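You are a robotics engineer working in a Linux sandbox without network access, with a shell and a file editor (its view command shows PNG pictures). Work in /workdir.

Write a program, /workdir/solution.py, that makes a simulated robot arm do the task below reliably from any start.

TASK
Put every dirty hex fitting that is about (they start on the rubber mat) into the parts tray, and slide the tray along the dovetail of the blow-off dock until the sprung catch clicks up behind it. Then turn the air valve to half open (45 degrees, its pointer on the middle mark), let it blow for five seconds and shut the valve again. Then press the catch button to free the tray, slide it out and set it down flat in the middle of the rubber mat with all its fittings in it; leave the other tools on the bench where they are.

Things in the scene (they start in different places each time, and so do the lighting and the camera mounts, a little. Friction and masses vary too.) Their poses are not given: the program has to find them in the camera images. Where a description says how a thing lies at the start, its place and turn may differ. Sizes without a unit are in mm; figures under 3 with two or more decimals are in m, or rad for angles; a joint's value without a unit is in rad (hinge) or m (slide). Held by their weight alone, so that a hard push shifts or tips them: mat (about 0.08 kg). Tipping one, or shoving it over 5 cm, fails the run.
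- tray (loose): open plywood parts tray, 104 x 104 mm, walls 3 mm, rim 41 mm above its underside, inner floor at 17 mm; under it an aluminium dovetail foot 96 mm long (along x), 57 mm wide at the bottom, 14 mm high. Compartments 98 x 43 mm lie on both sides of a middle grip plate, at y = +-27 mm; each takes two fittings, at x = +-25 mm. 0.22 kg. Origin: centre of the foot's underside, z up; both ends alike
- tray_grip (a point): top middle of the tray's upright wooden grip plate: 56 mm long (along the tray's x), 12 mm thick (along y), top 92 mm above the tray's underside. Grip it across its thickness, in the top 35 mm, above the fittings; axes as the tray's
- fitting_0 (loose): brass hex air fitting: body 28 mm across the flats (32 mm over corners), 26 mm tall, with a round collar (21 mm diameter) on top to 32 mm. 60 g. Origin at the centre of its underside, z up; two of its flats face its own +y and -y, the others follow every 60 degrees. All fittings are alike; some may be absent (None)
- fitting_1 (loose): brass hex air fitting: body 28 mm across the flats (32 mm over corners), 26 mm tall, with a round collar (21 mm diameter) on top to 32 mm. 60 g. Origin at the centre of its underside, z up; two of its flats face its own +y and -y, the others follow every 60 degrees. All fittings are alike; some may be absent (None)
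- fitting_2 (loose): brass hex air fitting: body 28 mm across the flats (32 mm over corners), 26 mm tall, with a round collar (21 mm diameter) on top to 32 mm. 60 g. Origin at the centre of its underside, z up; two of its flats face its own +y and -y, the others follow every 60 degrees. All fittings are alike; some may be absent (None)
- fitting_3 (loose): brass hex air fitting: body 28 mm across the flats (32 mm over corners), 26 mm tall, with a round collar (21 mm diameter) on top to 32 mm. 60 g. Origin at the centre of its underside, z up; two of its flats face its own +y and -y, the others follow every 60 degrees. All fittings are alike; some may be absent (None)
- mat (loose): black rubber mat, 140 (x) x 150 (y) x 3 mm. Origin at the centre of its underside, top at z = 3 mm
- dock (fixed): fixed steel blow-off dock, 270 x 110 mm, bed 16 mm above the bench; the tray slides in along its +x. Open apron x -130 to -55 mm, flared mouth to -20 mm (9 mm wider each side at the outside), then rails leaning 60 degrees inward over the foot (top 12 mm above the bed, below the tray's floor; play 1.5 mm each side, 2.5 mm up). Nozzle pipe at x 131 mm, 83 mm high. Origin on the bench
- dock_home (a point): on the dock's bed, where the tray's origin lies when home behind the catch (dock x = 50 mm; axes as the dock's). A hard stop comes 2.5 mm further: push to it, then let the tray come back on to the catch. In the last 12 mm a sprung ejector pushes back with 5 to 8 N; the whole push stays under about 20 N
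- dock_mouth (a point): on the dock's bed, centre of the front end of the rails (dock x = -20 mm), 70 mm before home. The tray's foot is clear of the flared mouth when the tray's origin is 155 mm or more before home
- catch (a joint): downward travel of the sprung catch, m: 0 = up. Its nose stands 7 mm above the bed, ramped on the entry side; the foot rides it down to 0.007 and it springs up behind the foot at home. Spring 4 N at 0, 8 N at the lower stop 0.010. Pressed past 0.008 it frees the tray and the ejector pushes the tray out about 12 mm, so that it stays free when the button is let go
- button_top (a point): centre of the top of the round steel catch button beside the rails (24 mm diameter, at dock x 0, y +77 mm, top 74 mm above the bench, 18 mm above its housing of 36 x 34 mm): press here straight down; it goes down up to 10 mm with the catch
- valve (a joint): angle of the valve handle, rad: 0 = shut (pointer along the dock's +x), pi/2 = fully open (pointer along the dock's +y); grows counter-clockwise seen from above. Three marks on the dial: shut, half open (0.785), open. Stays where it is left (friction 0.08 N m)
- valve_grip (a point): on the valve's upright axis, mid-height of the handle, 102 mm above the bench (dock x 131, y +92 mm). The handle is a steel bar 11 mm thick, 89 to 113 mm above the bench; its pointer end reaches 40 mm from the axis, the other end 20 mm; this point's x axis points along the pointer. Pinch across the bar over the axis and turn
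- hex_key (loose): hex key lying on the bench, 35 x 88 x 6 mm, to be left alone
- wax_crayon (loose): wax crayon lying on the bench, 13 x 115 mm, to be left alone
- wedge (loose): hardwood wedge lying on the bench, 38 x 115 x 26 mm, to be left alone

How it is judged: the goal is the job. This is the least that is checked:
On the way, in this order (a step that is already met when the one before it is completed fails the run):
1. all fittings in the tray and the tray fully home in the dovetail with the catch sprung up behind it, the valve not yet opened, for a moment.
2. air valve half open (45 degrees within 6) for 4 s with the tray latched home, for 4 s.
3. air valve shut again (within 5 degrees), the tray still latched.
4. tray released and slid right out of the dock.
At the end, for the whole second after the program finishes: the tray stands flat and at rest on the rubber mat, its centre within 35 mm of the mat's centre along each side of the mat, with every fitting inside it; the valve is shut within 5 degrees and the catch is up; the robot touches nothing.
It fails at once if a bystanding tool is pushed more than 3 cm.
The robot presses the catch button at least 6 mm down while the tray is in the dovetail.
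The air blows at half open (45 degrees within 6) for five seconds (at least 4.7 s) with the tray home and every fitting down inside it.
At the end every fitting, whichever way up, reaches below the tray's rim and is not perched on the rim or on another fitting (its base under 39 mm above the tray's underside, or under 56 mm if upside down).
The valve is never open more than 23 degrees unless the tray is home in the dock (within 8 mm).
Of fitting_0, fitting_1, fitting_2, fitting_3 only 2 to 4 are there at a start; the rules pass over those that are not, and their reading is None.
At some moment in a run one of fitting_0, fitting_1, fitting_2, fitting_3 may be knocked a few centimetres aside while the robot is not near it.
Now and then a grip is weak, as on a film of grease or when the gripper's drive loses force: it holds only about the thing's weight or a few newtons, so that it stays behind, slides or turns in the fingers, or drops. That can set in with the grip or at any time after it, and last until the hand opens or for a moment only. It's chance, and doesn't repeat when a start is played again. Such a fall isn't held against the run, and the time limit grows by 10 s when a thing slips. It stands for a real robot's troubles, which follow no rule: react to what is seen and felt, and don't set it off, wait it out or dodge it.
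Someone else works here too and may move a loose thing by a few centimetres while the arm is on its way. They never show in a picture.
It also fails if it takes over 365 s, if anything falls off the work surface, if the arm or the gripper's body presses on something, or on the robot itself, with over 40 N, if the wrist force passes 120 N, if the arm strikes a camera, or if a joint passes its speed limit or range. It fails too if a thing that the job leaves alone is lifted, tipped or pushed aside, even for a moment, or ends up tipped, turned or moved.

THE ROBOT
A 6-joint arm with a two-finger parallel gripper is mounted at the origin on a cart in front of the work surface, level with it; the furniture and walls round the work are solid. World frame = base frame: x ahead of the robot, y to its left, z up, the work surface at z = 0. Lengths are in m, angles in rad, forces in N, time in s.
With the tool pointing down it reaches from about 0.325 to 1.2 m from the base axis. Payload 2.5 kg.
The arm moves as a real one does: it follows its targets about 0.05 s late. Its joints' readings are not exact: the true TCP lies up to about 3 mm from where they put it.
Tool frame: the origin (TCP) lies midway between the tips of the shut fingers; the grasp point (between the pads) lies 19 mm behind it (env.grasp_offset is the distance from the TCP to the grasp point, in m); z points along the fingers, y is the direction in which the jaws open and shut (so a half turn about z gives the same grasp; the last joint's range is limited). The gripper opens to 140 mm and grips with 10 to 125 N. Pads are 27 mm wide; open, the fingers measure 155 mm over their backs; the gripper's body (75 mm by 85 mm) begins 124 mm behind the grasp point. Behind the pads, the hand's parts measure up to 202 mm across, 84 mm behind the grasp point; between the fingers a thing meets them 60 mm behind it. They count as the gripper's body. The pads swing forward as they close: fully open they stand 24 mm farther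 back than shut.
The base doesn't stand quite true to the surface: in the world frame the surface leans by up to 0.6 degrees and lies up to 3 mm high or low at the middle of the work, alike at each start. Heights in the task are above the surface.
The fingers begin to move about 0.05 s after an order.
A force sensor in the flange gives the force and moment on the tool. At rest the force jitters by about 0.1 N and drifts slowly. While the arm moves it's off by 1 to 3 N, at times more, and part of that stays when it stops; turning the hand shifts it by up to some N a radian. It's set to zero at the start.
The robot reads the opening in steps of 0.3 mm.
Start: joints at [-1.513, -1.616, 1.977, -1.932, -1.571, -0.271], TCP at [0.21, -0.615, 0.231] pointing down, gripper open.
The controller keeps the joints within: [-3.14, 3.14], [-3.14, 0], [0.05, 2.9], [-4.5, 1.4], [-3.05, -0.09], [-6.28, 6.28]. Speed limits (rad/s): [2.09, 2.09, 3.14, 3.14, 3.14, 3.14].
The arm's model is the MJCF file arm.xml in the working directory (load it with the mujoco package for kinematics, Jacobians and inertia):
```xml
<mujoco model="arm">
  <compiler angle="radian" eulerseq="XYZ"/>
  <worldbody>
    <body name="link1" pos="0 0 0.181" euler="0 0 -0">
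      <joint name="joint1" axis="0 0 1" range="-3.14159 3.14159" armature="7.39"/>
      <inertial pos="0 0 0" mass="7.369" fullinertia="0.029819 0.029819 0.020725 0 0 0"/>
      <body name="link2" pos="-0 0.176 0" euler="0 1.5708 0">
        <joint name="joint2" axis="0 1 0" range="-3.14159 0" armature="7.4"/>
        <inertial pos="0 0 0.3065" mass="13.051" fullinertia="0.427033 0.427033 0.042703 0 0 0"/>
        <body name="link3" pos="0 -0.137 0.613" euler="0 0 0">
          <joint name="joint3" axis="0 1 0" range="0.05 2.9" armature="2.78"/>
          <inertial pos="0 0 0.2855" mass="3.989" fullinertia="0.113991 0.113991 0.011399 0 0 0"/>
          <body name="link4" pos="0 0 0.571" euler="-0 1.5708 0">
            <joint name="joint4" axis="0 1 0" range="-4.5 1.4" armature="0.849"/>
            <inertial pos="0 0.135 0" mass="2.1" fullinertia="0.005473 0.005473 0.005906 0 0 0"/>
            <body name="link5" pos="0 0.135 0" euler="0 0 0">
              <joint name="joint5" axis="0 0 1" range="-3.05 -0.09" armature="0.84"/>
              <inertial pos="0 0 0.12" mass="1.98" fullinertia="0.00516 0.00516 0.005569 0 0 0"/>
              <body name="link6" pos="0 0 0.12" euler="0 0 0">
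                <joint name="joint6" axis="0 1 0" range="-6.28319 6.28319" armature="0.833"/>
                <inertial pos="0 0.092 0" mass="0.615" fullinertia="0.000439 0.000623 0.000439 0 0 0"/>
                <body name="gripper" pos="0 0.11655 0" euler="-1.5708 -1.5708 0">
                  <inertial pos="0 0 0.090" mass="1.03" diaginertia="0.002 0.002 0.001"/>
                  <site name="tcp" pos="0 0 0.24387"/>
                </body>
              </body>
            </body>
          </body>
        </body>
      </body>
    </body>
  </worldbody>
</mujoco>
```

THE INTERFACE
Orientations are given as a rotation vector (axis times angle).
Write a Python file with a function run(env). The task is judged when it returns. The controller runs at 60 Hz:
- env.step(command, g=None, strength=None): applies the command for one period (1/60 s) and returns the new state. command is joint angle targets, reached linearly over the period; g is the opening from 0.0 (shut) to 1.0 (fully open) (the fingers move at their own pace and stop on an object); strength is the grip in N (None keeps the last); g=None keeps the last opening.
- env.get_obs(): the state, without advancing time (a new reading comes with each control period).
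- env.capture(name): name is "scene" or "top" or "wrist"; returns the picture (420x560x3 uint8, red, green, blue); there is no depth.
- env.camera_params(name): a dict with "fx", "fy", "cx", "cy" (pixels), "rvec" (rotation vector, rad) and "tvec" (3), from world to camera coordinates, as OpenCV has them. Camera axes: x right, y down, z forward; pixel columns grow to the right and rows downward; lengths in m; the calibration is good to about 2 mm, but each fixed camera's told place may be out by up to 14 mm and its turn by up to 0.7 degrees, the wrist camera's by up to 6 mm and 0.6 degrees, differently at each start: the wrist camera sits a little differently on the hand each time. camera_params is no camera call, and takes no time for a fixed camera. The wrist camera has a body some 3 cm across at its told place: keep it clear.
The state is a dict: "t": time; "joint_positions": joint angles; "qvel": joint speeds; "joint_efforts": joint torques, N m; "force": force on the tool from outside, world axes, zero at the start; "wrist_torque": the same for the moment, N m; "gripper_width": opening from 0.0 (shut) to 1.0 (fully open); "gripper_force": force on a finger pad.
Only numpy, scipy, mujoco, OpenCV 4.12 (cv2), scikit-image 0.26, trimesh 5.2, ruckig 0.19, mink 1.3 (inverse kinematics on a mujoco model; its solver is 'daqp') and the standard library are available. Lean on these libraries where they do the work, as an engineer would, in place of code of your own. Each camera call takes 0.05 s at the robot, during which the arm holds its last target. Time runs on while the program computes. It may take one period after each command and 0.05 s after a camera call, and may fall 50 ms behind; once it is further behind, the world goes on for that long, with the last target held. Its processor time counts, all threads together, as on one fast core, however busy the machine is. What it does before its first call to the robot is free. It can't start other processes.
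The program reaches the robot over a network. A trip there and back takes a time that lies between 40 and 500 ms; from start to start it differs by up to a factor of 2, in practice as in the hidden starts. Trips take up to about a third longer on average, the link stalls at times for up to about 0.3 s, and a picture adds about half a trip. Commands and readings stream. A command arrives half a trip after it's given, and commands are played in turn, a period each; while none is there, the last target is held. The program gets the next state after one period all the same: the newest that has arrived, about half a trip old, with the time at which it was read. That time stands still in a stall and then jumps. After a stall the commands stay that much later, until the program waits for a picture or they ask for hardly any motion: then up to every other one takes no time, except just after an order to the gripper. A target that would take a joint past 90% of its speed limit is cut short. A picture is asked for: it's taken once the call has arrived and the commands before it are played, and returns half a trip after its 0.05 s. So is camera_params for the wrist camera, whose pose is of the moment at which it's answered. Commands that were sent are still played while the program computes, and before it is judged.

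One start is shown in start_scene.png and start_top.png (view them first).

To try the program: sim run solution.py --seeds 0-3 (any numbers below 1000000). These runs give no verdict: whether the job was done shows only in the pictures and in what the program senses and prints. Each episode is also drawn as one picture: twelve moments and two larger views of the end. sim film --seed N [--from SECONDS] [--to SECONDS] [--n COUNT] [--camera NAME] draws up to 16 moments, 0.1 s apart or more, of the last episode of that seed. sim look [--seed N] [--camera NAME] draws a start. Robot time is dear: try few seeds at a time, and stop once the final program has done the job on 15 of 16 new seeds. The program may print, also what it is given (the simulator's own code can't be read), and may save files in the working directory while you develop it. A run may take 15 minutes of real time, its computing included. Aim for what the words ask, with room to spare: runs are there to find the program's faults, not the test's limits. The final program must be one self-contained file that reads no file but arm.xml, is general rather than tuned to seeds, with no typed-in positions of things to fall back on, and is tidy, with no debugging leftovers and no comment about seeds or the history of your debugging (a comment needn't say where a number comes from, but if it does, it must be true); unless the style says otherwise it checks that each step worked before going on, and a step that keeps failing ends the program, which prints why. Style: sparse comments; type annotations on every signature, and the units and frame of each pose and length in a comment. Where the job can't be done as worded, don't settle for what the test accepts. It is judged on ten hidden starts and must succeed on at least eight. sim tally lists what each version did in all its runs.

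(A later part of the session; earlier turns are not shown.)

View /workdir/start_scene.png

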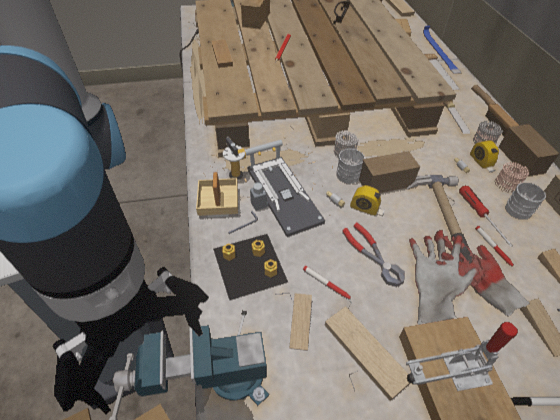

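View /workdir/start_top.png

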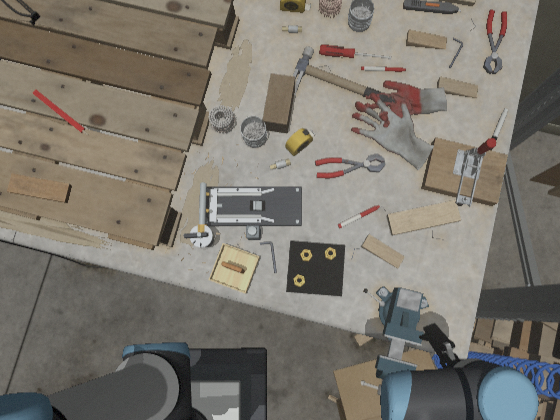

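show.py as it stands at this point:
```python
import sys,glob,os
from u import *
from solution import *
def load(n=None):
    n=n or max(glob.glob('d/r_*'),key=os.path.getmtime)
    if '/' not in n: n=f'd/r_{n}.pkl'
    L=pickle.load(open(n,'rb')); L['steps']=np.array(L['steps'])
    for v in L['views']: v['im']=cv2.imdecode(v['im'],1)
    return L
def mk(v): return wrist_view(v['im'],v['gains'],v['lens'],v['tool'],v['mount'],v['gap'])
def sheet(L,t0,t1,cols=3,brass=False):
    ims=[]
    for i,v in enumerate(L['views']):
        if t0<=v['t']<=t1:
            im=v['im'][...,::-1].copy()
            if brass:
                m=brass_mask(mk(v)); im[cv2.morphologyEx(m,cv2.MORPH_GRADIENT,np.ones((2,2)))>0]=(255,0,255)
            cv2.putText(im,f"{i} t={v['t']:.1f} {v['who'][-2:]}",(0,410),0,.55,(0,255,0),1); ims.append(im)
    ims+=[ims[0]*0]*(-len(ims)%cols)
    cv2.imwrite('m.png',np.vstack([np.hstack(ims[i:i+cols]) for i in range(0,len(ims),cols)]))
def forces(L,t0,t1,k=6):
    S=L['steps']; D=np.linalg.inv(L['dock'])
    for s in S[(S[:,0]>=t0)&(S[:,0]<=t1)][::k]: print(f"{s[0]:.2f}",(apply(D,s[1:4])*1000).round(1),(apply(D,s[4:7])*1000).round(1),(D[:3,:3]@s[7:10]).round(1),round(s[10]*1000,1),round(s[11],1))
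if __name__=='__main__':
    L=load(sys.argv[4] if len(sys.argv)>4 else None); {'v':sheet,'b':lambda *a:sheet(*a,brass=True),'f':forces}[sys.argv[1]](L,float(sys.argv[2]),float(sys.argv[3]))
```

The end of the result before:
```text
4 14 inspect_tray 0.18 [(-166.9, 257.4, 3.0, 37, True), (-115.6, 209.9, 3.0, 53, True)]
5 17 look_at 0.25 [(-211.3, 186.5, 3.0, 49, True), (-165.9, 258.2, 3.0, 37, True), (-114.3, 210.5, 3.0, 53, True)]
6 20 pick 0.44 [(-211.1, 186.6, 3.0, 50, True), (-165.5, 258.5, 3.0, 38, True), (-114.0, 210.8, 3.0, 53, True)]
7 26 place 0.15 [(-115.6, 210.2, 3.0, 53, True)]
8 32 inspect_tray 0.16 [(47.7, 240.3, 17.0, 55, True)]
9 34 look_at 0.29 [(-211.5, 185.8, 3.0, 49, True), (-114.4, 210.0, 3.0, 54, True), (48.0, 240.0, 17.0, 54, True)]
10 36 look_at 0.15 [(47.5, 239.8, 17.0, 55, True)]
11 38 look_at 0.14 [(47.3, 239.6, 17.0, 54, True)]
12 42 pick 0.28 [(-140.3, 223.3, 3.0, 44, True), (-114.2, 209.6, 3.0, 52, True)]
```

```bash
cd /workdir; sed -e 's/^    A=o\[i\]/    c=Kk[:2,2]; a=c+(a-c)*(1+p[9]*.001*(((a-c)\/420)**2).sum(1,keepdims=True)); b=c+(b-c)*(1+p[9]*.001*(((b-c)\/420)**2).sum(1,keepdims=True))\n    A=o[i]/' -e 's/np.zeros(9)/np.zeros(10)/g; s/p\[6:\]\*free/p[6:9]*free/; s/\[1\]\*3/[1]*4/; /^D=pose/,$d; /if free>1/d' t1.py > t1b.py; python t1b.py; sim run dev.py --seeds 1
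```

```text
[-0.0041 -0.0025  0.0008  0.002   0.009  -0.0008  0.     -0.     -0.     -1.2204] 1114 0.26490517209277753
[-0.0041 -0.0023 -0.0009  0.0017  0.0089 -0.0008  1.9748 -0.0697  0.3378 -2.2356] 1114 0.26932795733537906
seed 1: ran (196.85 s, 5.66 s of it while the program computed)
  peaks (forces smoothed over 0.04 s; joint_speed as a share of its limit): {'wrist_N': 29.44, 'joint_speed': 0.66}; upsets: ['fitting_2 knocked at 40.4 s']
  printed:
          [10.9] calibrate [ 639.9 -154.2    0.1] yaw 96.06 lean 0.43 lag 0.00
      10.9 s  finding the dock: done
          [13.3] inspect_tray [ 25.  213.8   0. ] yaw -3.84 lean 0.00[]
      15.5 s  0 of 3 fittings are in the tray
          [21.3] grip 26.6 24.6 lag 0.30
          [30.5] inspect_tray [ 25.4 214.4   0. ] yaw -3.94 lean 0.00[(True, [20.7, 27.6, 17.0])]
      32.6 s  1 of 3 fittings are in the tray
          [38.3] grip 26.6 24.8 lag 0.28
          [46.9] inspect_tray [ 22.6 215.8  -5.7] yaw -3.99 lean 1.71[(True, [22.1, 26.7, 17.0]), (False, [-20.1, -29.9, 17.0])]
          [53.2] examine [  4.3 191.   10.9] yaw 27.21 lean 1.71True
      53.2 s  2 of 3 fittings are in the tray
          [60.2] grip 26.6 24.6 lag 0.33
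          [69.3] inspect_tray [ 25.4 214.4   0. ] yaw -3.77 lean 0.00[(True, [20.8, 27.5, 17.0]), (True, [-21.1, 27.9, 17.0]), (True, [-20.7, -26.9, 17.0])]
      71.4 s  3 of 3 fittings are in the tray
      71.4 s  loading the fittings: done
          [73.7] inspect_tray [ 25.5 214.4   0. ] yaw -3.83 lean 0.00[(True, [20.6, 27.5, 17.0]), (True, [-21.3, 27.9, 17.0]), (True, [-20.7, -27.0, 17.0])]
          [76.6] grip 10.4 44.4 lag 0.34
          [81.5] see_held_tray [ -0.1  -0.6 -60. ] yaw 0.44 lean 0.00False
          [85.8] feel True [-110.    -0.5   75.9] yaw 179.56 lean 0.02
          [98.9] feel False [53.9 -0.6 76.7] yaw 179.56 lean 0.00
          [102.2] inspect_tray [39.5  0.2 19.3] yaw 179.86 lean 3.82[(True, [-18.0, -27.2, 17.0]), (True, [23.3, -28.0, 17.0]), (True, [24.2, 26.3, 17.0])]
          [105.0] grip 10.4 46.4 lag 0.28
          [111.7] feel False [54.  -0.  80.1] yaw 180.00 lean 0.00
          [115.1] inspect_tray [37.2 -0.2 16. ] yaw 179.98 lean 0.00[(True, [-30.0, -27.5, 17.0]), (True, [12.5, -29.9, 17.0]), (True, [13.4, 25.8, 17.0])]
          [118.0] grip 10.4 46.0 lag 0.28
          [124.4] feel False [54.  -0.  76.8] yaw 180.00 lean 0.00
          [127.8] inspect_tray [49.8  0.7 16. ] yaw 179.89 lean 0.00[(True, [-30.1, -27.3, 17.0]), (True, [12.0, -29.4, 17.0]), (True, [12.5, 26.3, 17.0])]
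     127.8 s  latching the tray: done
          [130.9] read_valve 0.55
          [133.4] grip 8.8 42.6 lag 0.40
          [136.0] read_valve 43.3
     136.0 s  blowing at 43.3 degrees
     140.1 s  blowing: done
          [144.2] read_valve -1.69
     144.2 s  the valve stands at -1.7 degrees
     144.2 s  shutting the valve: done
          [145.8] inspect_tray [49.7  0.4 16. ] yaw 179.99 lean 0.00[(True, [12.3, -28.9, 17.0]), (True, [-29.9, -26.9, 17.0]), (False, [13.4, 27.6, 17.0])]
     145.8 s  cleaning the fittings: done
          [153.5] feel True [-0.2 76.8 64.2] yaw 0.00 lean 0.04
          [158.2] inspect_tray [ 4.6 -0.2 20. ] yaw -179.33 lean 2.57[(True, [-4.8, -29.3, 17.0]), (True, [-33.2, -25.4, 17.0]), (False, [-6.3, 27.1, 17.0])]
     158.2 s  freeing the tray: done
          [162.5] inspect_tray [ 4.9  0.2 16. ] yaw -179.19 lean 0.00[(True, [-5.9, -29.4, 17.0]), (True, [-34.5, -25.2, 17.0]), (False, [-7.0, 27.7, 17.0])]
          [165.3] grip 10.4 46.0 lag 0.30
          [169.9] see_held_tray [ -0.6  -1.  -56.7] yaw 0.43 lean 2.59True
     169.9 s  setting the tray on the mat: the tray shifted in the fingers
          [175.3] inspect_tray [-109.6   -0.    16. ] yaw 0.44 lean 0.00[(True, [5.1, 29.2, 17.0]), (True, [33.5, 24.8, 17.0]), (False, [6.2, -27.5, 17.0])]
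          [178.2] grip 10.4 44.6 lag 0.35
          [181.6] see_held_tray [ -1.1   0.9 -64.4] yaw 0.48 lean 1.09True
          [189.9] feel True [-162.8  220.3   64.4] yaw -7.86 lean 1.11
     189.9 s  setting the tray on the mat: the tray shifted in the fingers
          [194.6] inspect_tray [-162.1  219.3    3. ] yaw -7.27 lean 0.00[(True, [5.4, 29.2, 17.0]), (True, [33.6, 24.4, 17.0]), (False, [5.7, -27.4, 17.0])]
     194.6 s  setting the tray on the mat: done
    final on mat [1.2 1.4 3. ] yaw 90.17 lean 0.00
    d/r_224976581.pkl
seed 1 drawn, picture: /workdir/pics/film_6_1.png
1 run
```

```bash
cd /workdir; python show.py f 83 100.5 | awk 'NR%2==0'; echo; python show.py f 119 125| awk 'NR%2==0'; echo; python show.py f 150 155.5| awk 'NR%2==0'; python show.py v 46 47; cp m.png m2.png; python show.py v 80 183
```

View /workdir/m.png

```text
83.11 [-110.1   -0.6   78. ] [-109.8   -0.2   83.6] [-0.   0.9 -4. ] 10.4 43.9
83.57 [-110.1   -0.6   78. ] [-109.8   -0.3   77.5] [ 0.   0.6 -4.1] 10.4 43.9
83.76 [-110.1   -0.6   77.9] [-109.8   -0.3   77.6] [-0.   0.7 -4.4] 10.4 43.9
83.97 [-110.1   -0.6   77.7] [-109.8   -0.3   77.6] [-0.1  0.7 -4.2] 10.4 43.9
84.17 [-110.1   -0.6   77.4] [-109.9   -0.3   77.4] [ 0.   0.6 -4.3] 10.4 43.9
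84.33 [-110.1   -0.6   77.1] [-109.9   -0.3   77.1] [-0.2  0.8 -4.2] 10.4 43.9
84.56 [-110.1   -0.6   76.8] [-109.8   -0.3   76.8] [-0.2  0.9 -4.5] 10.4 43.9
84.75 [-110.1   -0.6   76.5] [-109.8   -0.3   76.5] [-0.1  0.7 -4.1] 10.4 43.9
84.96 [-110.1   -0.6   76.2] [-109.8   -0.3   76.2] [-0.1  0.7 -4.2] 10.4 43.9
85.15 [-110.1   -0.6   75.9] [-109.9   -0.4   75.9] [ 0.3  0.9 -1.8] 10.4 44.1
85.37 [-110.1   -0.6   75.6] [-110.    -0.4   75.9] [0.6 1.3 0.2] 10.4 44.3
85.53 [-110.1   -0.6   75.6] [-110.2   -0.6   75.9] [1.3 1.9 4.1] 10.4 44.8
85.75 [-110.    -0.5   75.9] [-110.3   -0.8   75.8] [1.6 2.8 7.6] 10.4 45.2
85.97 [-110.    -0.5   76.3] [-110.1   -0.6   75.9] [-0.3  0.4 -0.8] 10.4 44.3
86.17 [-110.    -0.5   76.7] [-110.    -0.5   75.9] [-0.2  0.3 -2.5] 10.4 44.1
86.33 [-110.    -0.6   76.7] [-109.7   -0.2   76.1] [ 0.1  0.7 -4.1] 10.4 43.9
86.57 [-109.3   -0.6   76.7] [-109.8   -0.2   76.3] [ 0.   1.  -4.1] 10.4 43.9
86.78 [-103.7   -0.6   76.7] [-109.7   -0.3   76.2] [-0.1  0.9 -4.4] 10.4 43.9
86.97 [-95.7  -0.6  76.7] [-107.    -0.3   76.3] [-1.1  0.8 -4.2] 10.4 43.9
87.14 [-87.7  -0.6  76.7] [-100.5   -0.3   76.3] [-1.3  1.3 -4.5] 10.4 43.9
87.38 [-79.8  -0.6  76.7] [-91.1  -0.3  76.3] [-0.1  0.9 -4.6] 10.4 43.9
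87.58 [-75.4  -0.6  76.7] [-83.8  -0.3  76.3] [-0.4  0.4 -3.8] 10.4 43.9
87.77 [-75.1  -0.6  76.7] [-76.9  -0.3  76.3] [-0.3  0.9 -4.2] 10.4 43.9
87.97 [-74.   -0.6  76.7] [-74.8  -0.3  76.3] [-0.2  0.7 -4.2] 10.4 43.9
88.17 [-71.6  -0.6  76.7] [-74.3  -0.3  76.3] [-0.6  0.7 -4.1] 10.4 43.9
88.35 [-69.2  -0.6  76.7] [-72.4  -0.3  76.3] [-0.5  0.5 -4.5] 10.4 43.9
88.53 [-66.8  -0.6  76.7] [-70.4  -0.3  76.3] [-0.   0.2 -3.9] 10.4 43.9
88.78 [-64.4  -0.6  76.7] [-67.8  -0.4  76.4] [-2.3  0.6 -2.1] 10.4 44.1
88.95 [-62.   -0.6  76.7] [-66.1  -0.6  76.8] [-3.   0.9 -0.2] 10.4 44.3
89.15 [-59.6  -0.6  76.7] [-64.3  -0.7  76.8] [-3.   0.1 -0.3] 10.4 44.3
89.38 [-57.2  -0.6  76.7] [-61.6  -0.7  76.9] [-3.1  0.1  0.5] 10.4 44.4
89.57 [-54.8  -0.6  76.7] [-59.3  -0.7  76.9] [-3.8  0.2  0.6] 10.4 44.4
89.78 [-52.4  -0.6  76.7] [-56.9  -0.8  77. ] [-4.6  0.7  0.9] 10.4 44.5
89.94 [-50.5  -0.6  76.7] [-55.1  -0.8  77. ] [-4.4  0.1  1. ] 10.4 44.5
90.17 [-50.1  -0.6  76.7] [-52.   -0.7  76.9] [-2.5  0.8  1. ] 10.4 44.5
90.33 [-48.4  -0.6  76.7] [-51.1  -0.8  77.1] [-6.9  1.5  1.8] 10.4 44.6
90.56 [-42.2  -0.6  76.7] [-49.9  -0.7  76.8] [-2.   1.1  1.4] 10.4 44.6
90.77 [-35.2  -0.6  76.7] [-46.5  -0.7  76.9] [-1.7  0.3  2.2] 10.4 44.5
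90.94 [-28.2  -0.6  76.7] [-40.4  -0.7  76.9] [-1.8  0.7  1.8] 10.4 44.6
91.16 [-21.2  -0.6  76.7] [-33.   -0.7  76.9] [0.2 0.6 2.6] 10.4 44.6
91.35 [-14.2  -0.6  76.7] [-27.7  -0.7  76.9] [-2.4  0.3  2. ] 10.4 44.6
91.55 [-7.2 -0.6 76.7] [-20.6  -0.7  76.9] [-2.2 -0.1  2. ] 10.4 44.6
91.78 [-0.2 -0.6 76.7] [-12.8  -0.7  76.9] [-2.7  0.9  2.1] 10.4 44.6
91.97 [ 6.8 -0.6 76.7] [-5.8 -0.8 76.9] [-1.8  0.4  1.7] 10.4 44.6
92.17 [13.8 -0.6 76.7] [ 1.  -0.8 76.9] [-2.4  0.4  1.5] 10.4 44.6
92.38 [20.8 -0.6 76.7] [ 8.2 -0.8 76.9] [-1.8  0.6  1.2] 10.4 44.6
92.56 [27.8 -0.6 76.7] [14.6 -0.7 76.9] [-2.3  0.6  1.9] 10.4 44.5
92.77 [34.4 -0.6 76.7] [21.9 -0.7 76.9] [-2.1  0.4  1.4] 10.4 44.5
92.97 [36.9 -0.6 76.7] [28.9 -0.7 76.9] [-1.7  0.6  1.9] 10.4 44.5
93.17 [37.  -0.6 76.7] [35.2 -0.7 76.9] [-2.3 -0.   1.8] 10.4 44.5
93.38 [38.3 -0.6 76.7] [36.7 -0.7 76.9] [-1.8  0.5  1.6] 10.4 44.5
93.58 [40.3 -0.6 76.7] [37.4 -0.7 76.9] [-2.5  0.4  1.4] 10.4 44.5
93.77 [42.3 -0.6 76.7] [39.  -0.8 77. ] [-5.4  0.9  1.8] 10.4 44.5
93.97 [44.3 -0.6 76.7] [40.7 -0.8 77.1] [-7.8  1.8  2.1] 10.4 44.5
94.17 [46.3 -0.6 76.7] [42.5 -0.8 77.1] [-7.8  1.8  2.5] 10.4 44.5
94.36 [48.2 -0.6 76.7] [43.9 -0.8 77.1] [-8.6  1.9  1.9] 10.4 44.5
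94.57 [48.9 -0.6 76.7] [46.  -0.8 77.1] [-8.9  2.   2.1] 10.4 44.5
94.78 [48.9 -0.6 76.7] [47.6 -0.8 77.1] [-8.9  2.   1.8] 10.4 44.5
95.29 [48.9 -0.6 76.7] [47.9 -0.8 77.1] [-9.1  2.   2. ] 10.4 44.5
95.44 [49.1 -0.6 76.7] [47.9 -0.8 77.2] [-9.1  2.1  1.9] 10.4 44.5
95.68 [49.4 -0.6 76.7] [47.9 -0.8 77.1] [-9.2  2.   1.8] 10.4 44.5
95.84 [49.7 -0.6 76.7] [48.1 -0.8 77.1] [-9.5  2.1  1.6] 10.4 44.5
96.09 [50.  -0.6 76.7] [48.6 -0.8 77.1] [-9.1  1.8  1.6] 10.4 44.5
96.29 [50.3 -0.6 76.7] [48.9 -0.8 77.1] [-9.3  1.8  1.3] 10.4 44.4
96.48 [50.6 -0.6 76.7] [49.2 -0.8 77.1] [-9.2  2.1  1.5] 10.4 44.5
96.67 [50.9 -0.6 76.7] [49.4 -0.8 77.1] [-9.4  2.2  1.6] 10.4 44.5
96.88 [51.2 -0.6 76.7] [49.7 -0.8 77.1] [-8.   2.6  1.9] 10.4 44.5
97.07 [51.5 -0.6 76.7] [50.  -0.8 77.1] [-8.9  2.2  1.9] 10.4 44.5
97.29 [51.8 -0.6 76.7] [50.3 -0.8 77.2] [-9.7  3.1  2.7] 10.4 44.6
97.46 [52.1 -0.6 76.7] [50.5 -0.8 77.2] [-10.1   3.2   3. ] 10.4 44.6
97.67 [52.4 -0.6 76.7] [50.8 -0.8 77.2] [-10.    3.5   3.4] 10.4 44.7
97.88 [52.7 -0.6 76.7] [51.1 -0.8 77.2] [-10.3   3.3   3.3] 10.4 44.7
98.09 [53.  -0.6 76.7] [51.4 -0.8 77.2] [-10.2   3.2   3.7] 10.4 44.7
98.24 [53.3 -0.6 76.7] [51.6 -0.8 77.2] [-10.5   3.3   3.7] 10.4 44.7
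98.48 [53.6 -0.6 76.7] [51.9 -0.8 77.2] [-10.8   3.4   3.5] 10.4 44.7
98.69 [53.8 -0.6 76.7] [52.2 -0.8 77.2] [-10.4   3.5   3.6] 10.4 44.7
98.87 [53.9 -0.6 76.7] [52.5 -0.8 77.3] [-11.    3.6   3.6] 10.4 44.7
99.06 [53.9 -0.6 76.7] [52.6 -0.8 77.2] [-11.1   3.5   3.3] 10.4 44.7
99.29 [53.9 -0.6 76.7] [52.7 -0.8 77.2] [-10.9   3.6   3.6] 10.4 44.7
99.47 [53.  -0.6 76.7] [52.7 -0.8 77.2] [-10.9   3.7   3.5] 10.4 44.7
99.68 [52.  -0.6 76.7] [52.4 -0.8 77.2] [-8.3  3.1  3. ] 10.4 44.7
99.88 [51.9 -0.6 76.7] [51.5 -0.7 77.1] [-6.9  2.4  2.8] 10.4 44.7
100.33 [51.9 -0.6 76.7] [51.9 -0.6 76.7] [-0.6  0.5  0.2] 30.3 0.0

119.08 [39.3  0.  76.8] [37.4  0.3 76.5] [-0.8 -0.4 -5.3] 10.4 45.1
119.22 [41.3 -0.  76.8] [37.7  0.3 76.4] [-3.2 -0.5 -6.7] 10.4 44.9
119.49 [43.3 -0.  76.8] [39.3  0.3 76.5] [-5.4 -0.4 -8. ] 10.4 44.8
119.71 [45.3 -0.  76.8] [40.1  0.3 76.5] [-14.1  -0.3 -11.4] 10.4 44.5
119.89 [47.3 -0.  76.8] [41.6  0.3 76.6] [-16.6  -0.7 -12. ] 10.4 44.3
120.10 [48.8  0.  76.8] [43.6  0.3 76.6] [-17.8  -0.9 -12.1] 10.4 44.3
120.28 [49.  -0.  76.8] [45.2  0.3 76.6] [-18.4  -1.2 -13.2] 10.4 44.3
120.75 [49.  -0.  76.8] [47.6  0.2 76.7] [-19.8  -1.  -13.7] 10.4 44.2
120.95 [49.1 -0.  76.8] [47.6  0.3 76.6] [-19.7  -1.  -13.5] 10.4 44.2
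121.14 [49.3 -0.  76.8] [47.6  0.2 76.6] [-20.   -1.2 -13.6] 10.4 44.2
121.34 [49.6 -0.  76.8] [47.7  0.3 76.6] [-20.2  -1.2 -13.5] 10.4 44.2
121.53 [49.9 -0.  76.8] [48.   0.3 76.6] [-20.2  -1.3 -13.9] 10.4 44.2
121.75 [50.2 -0.  76.8] [48.3  0.3 76.6] [-20.1  -1.3 -13.8] 10.4 44.2
121.92 [50.5 -0.  76.8] [48.6  0.3 76.6] [-21.6  -1.4 -14.2] 10.4 44.1
122.13 [50.8 -0.  76.8] [48.8  0.3 76.6] [-21.9  -1.3 -14.7] 10.4 44.1
122.34 [51.1 -0.  76.8] [49.1  0.2 76.7] [-22.2  -1.4 -14.8] 10.4 44.1
122.47 [51.4 -0.  76.8] [49.3  0.2 76.7] [-21.9  -1.2 -14.3] 10.4 44.1
122.72 [51.7  0.  76.8] [49.7  0.2 76.7] [-21.8  -1.1 -14.2] 10.4 44.1
122.95 [52.  -0.  76.8] [50.   0.2 76.7] [-22.6  -1.5 -14.2] 10.4 44.1
123.07 [52.3 -0.  76.8] [50.1  0.2 76.7] [-22.1  -1.7 -14.4] 10.4 44.1
123.35 [52.6 -0.  76.8] [50.5  0.2 76.7] [-23.3  -1.6 -14.9] 10.4 44.1
123.54 [52.9 -0.  76.8] [50.7  0.2 76.7] [-23.8  -1.6 -15.2] 10.4 44.1
123.69 [53.2 -0.  76.8] [51.   0.2 76.7] [-23.2  -1.8 -14.6] 10.4 44.1
123.92 [53.5  0.  76.8] [51.3  0.2 76.7] [-23.9  -1.7 -15.3] 10.4 44.0
124.11 [53.8 -0.  76.8] [51.5  0.2 76.7] [-24.4  -1.7 -15.2] 10.4 44.0
124.28 [54.  -0.  76.8] [51.9  0.2 76.7] [-23.3  -2.1 -15. ] 10.4 44.0
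124.54 [54.  -0.  76.8] [52.1  0.2 76.7] [-25.2  -2.  -16. ] 10.4 44.0
124.72 [54.  -0.  76.8] [52.6  0.3 76.6] [-19.   -2.  -13.8] 10.4 44.2
124.93 [53.7 -0.  76.8] [52.7  0.3 76.6] [-19.1  -1.9 -13.9] 10.4 44.2

150.11 [ 0. 77. 67.] [-0.1 76.9 67.6] [7.6 6.  8.3] 0.0 3.8
150.52 [ 0. 77. 67.] [-0.2 76.8 67.3] [7.1 4.5 6.3] 0.0 2.9
150.72 [ 0.  77.  66.9] [-0.1 76.8 67.3] [7.2 4.6 6.4] 0.0 2.9
150.88 [ 0.  77.  66.6] [-0.1 76.8 67.2] [7.1 4.8 7.1] 0.0 3.2
151.11 [ 0.  77.  66.3] [-0.2 76.8 67. ] [7.7 5.  7.3] 0.0 3.3
151.28 [ 0. 77. 66.] [-0.2 76.8 66.8] [7.4 5.2 7.2] 0.0 3.3
151.50 [ 0.  77.  65.7] [-0.1 76.9 66.4] [7.5 4.9 7.2] 0.0 3.4
151.72 [ 0.  77.  65.4] [-0.1 76.8 66.1] [7.6 4.9 7.2] 0.0 3.5
151.88 [ 0.  77.  65.1] [-0.1 76.8 65.9] [7.5 5.  7.4] 0.0 3.5
152.10 [ 0.  77.  64.8] [-0.2 76.8 65.6] [7.5 4.9 7.7] 0.0 3.6
152.14 [ 0.  77.  64.5] [-0.2 76.8 65.5] [7.3 5.1 7.7] 0.0 3.6
152.52 [ 0.  77.  64.2] [-0.2 76.8 65.2] [7.6 5.1 7.8] 0.0 3.7
152.72 [ 0.  77.  63.9] [-0.2 76.8 64.6] [7.8 5.1 7.9] 0.0 3.8
152.93 [ 0.  77.  63.6] [-0.1 76.8 64.4] [7.8 5.2 8. ] 0.0 3.8
153.12 [ 0.  77.  63.3] [-0.2 76.8 64.2] [ 8.6  6.8 11.2] 0.0 5.3
153.25 [-0.1 76.9 63.7] [-0.2 76.8 64.1] [ 9.8  9.8 16.8] 0.0 8.2
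153.51 [-0.2 76.8 64.2] [-0.4 76.6 64.1] [ 9.5  8.2 15.5] 0.0 7.7
153.71 [-0.2 76.8 64.2] [-0.3 76.6 64.4] [8.4 4.8 7.9] 0.0 3.8
153.91 [-0.2 76.8 64.2] [-0.3 76.6 64.5] [8.3 4.6 7.8] 0.0 3.8
154.12 [-0.2 76.8 64.2] [-0.3 76.6 64.5] [8.4 4.9 7.8] 0.0 3.8
154.28 [-0.2 76.8 65.7] [-0.3 76.6 64.5] [8.3 4.9 8.1] 0.0 3.8
154.52 [-0.1 76.9 72.5] [-0.3 76.6 64.8] [8.2 4.  7.6] 0.0 3.7
154.70 [-0.  77.  80.3] [-0.3 76.6 67.7] [6.5 3.  1.9] 0.0 0.9
154.92 [-0.  77.  83.9] [-0.1 76.9 74.8] [ 6.2  2.5 -0.7] -0.0 0.0
155.12 [-0.  77.  85.6] [-0.1 76.9 82. ] [ 6.   2.5 -0.2] -0.0 0.0
155.32 [ -0.2  77.  106.4] [-0.  77.  84.1] [ 6.1  2.4 -0.4] 1.0 0.0
```

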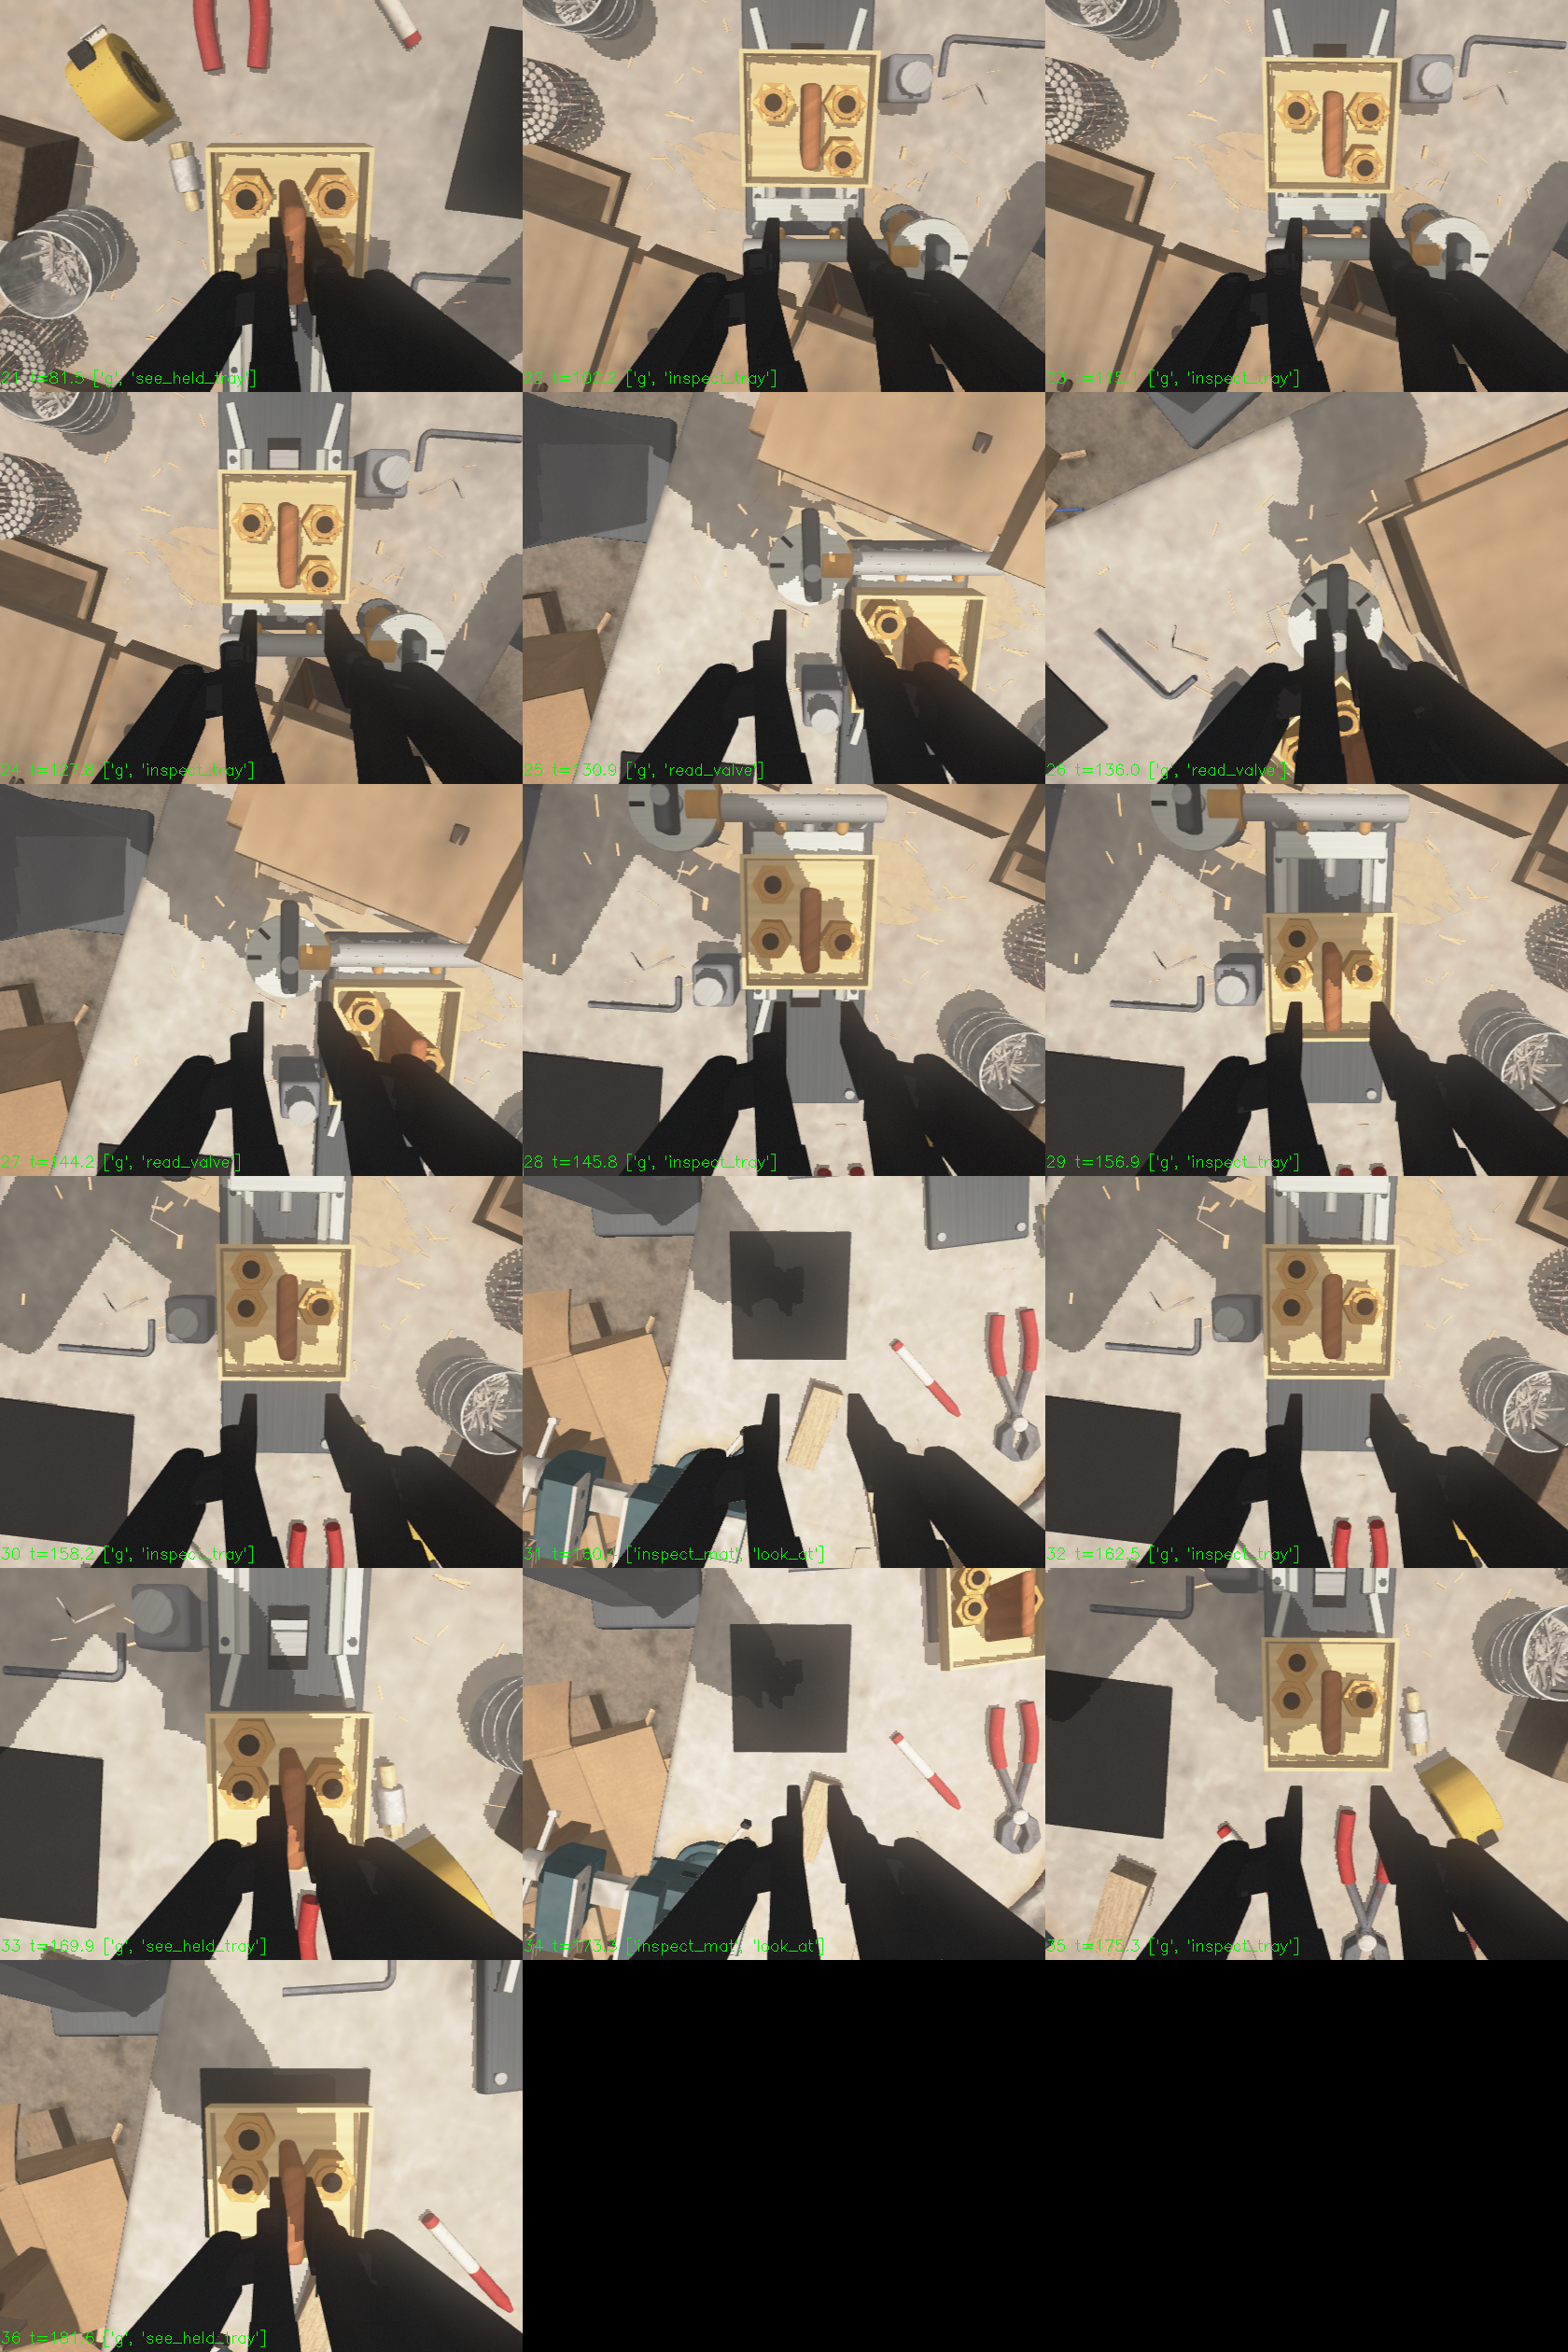

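```bash
cd /workdir; cat > t8.py <<'E'
from show import *
L=load('224976581'); ims=[]
for i,v in enumerate(L['views']):
    if round(v['t']) not in (47,102,158,170,182,136): continue
    V=mk(v); D=v['dock']
    if v['who'][-1]=='see_held_tray': T=v['tool']@FLIP@pose(z=-.06)
    elif v['who'][-1]=='read_valve': T=None
    else: T=L['views'][i+1]['tray']; l=between(D,T); T=D@pose(l[0,3],l[1,3],.016 if abs(l[1,3])<.05 else 0,yaw_of(l))
    if T is None: M=HANDLE; f=fit_pose(M,[V],D@VALVE@pose(yaw=.785),spread(0,0,0,.3),(3,2)); print(np.degrees(yaw_of(between(D,f.thing))),f.support); ch=V.channels[...,0]*2
    else: M=TRAY; f=fit_pose(TRAY,[V],T,SLIDING,(6,3,2));g=fit_pose(TRAY,[V],f.thing,FREE,(3,2,2));b=between(f.thing,g.thing);print(i,f.support,g.support,b[:3,3],R.from_matrix(b[:3,:3]).as_rotvec(degrees=True)); ch=V.channels[...,1]*2.2
    m=match_edges(M,V,f.thing,3); c=V.project(f.thing,np.array([[.01,0,.04 if T is not None else 0]]))[0].astype(int)-105;c=np.maximum(c,0); s=3
    im=cv2.resize(np.clip(ch,0,255).astype(np.uint8)[c[1]:c[1]+210,c[0]:c[0]+210],None,fx=s,fy=s,interpolation=cv2.INTER_CUBIC); im=cv2.cvtColor(im,cv2.COLOR_GRAY2BGR)
    for P,col in ((V.project(f.thing,trace(M,V,f.thing)[0]),(0,255,0)),(m.edges,(0,0,255))):
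        for p in P: cv2.circle(im,tuple(np.rint((p-c+.5)*s-.5).astype(int)),1,col,-1)
    ims.append(im)
cv2.imwrite('m.png',np.vstack([np.hstack(ims[:3]),np.hstack(ims[3:6])]))
E
python t8.py
```

View /workdir/m.png

```text
12 0.89453125 0.914396887159533 [-0.0003 -0.      0.0019] [-0.1957  0.4531 -0.1036]
22 0.5826771653543307 0.7011494252873564 [ 0.0021 -0.0005  0.0034] [-0.4877 -3.1578 -0.2374]
43.30987300326531 0.6451612903225806
30 0.46484375 0.8841698841698842 [0.002  0.0003 0.004 ] [ 0.3745 -2.5642 -0.1896]
33 0.6751592356687898 0.9113924050632911 [-0.0005 -0.0005  0.0033] [-0.734   2.5101  0.0874]
36 0.7707006369426752 0.9230769230769231 [ 0.0002 -0.0006  0.0016] [-0.9176 -0.095  -0.0233]
```

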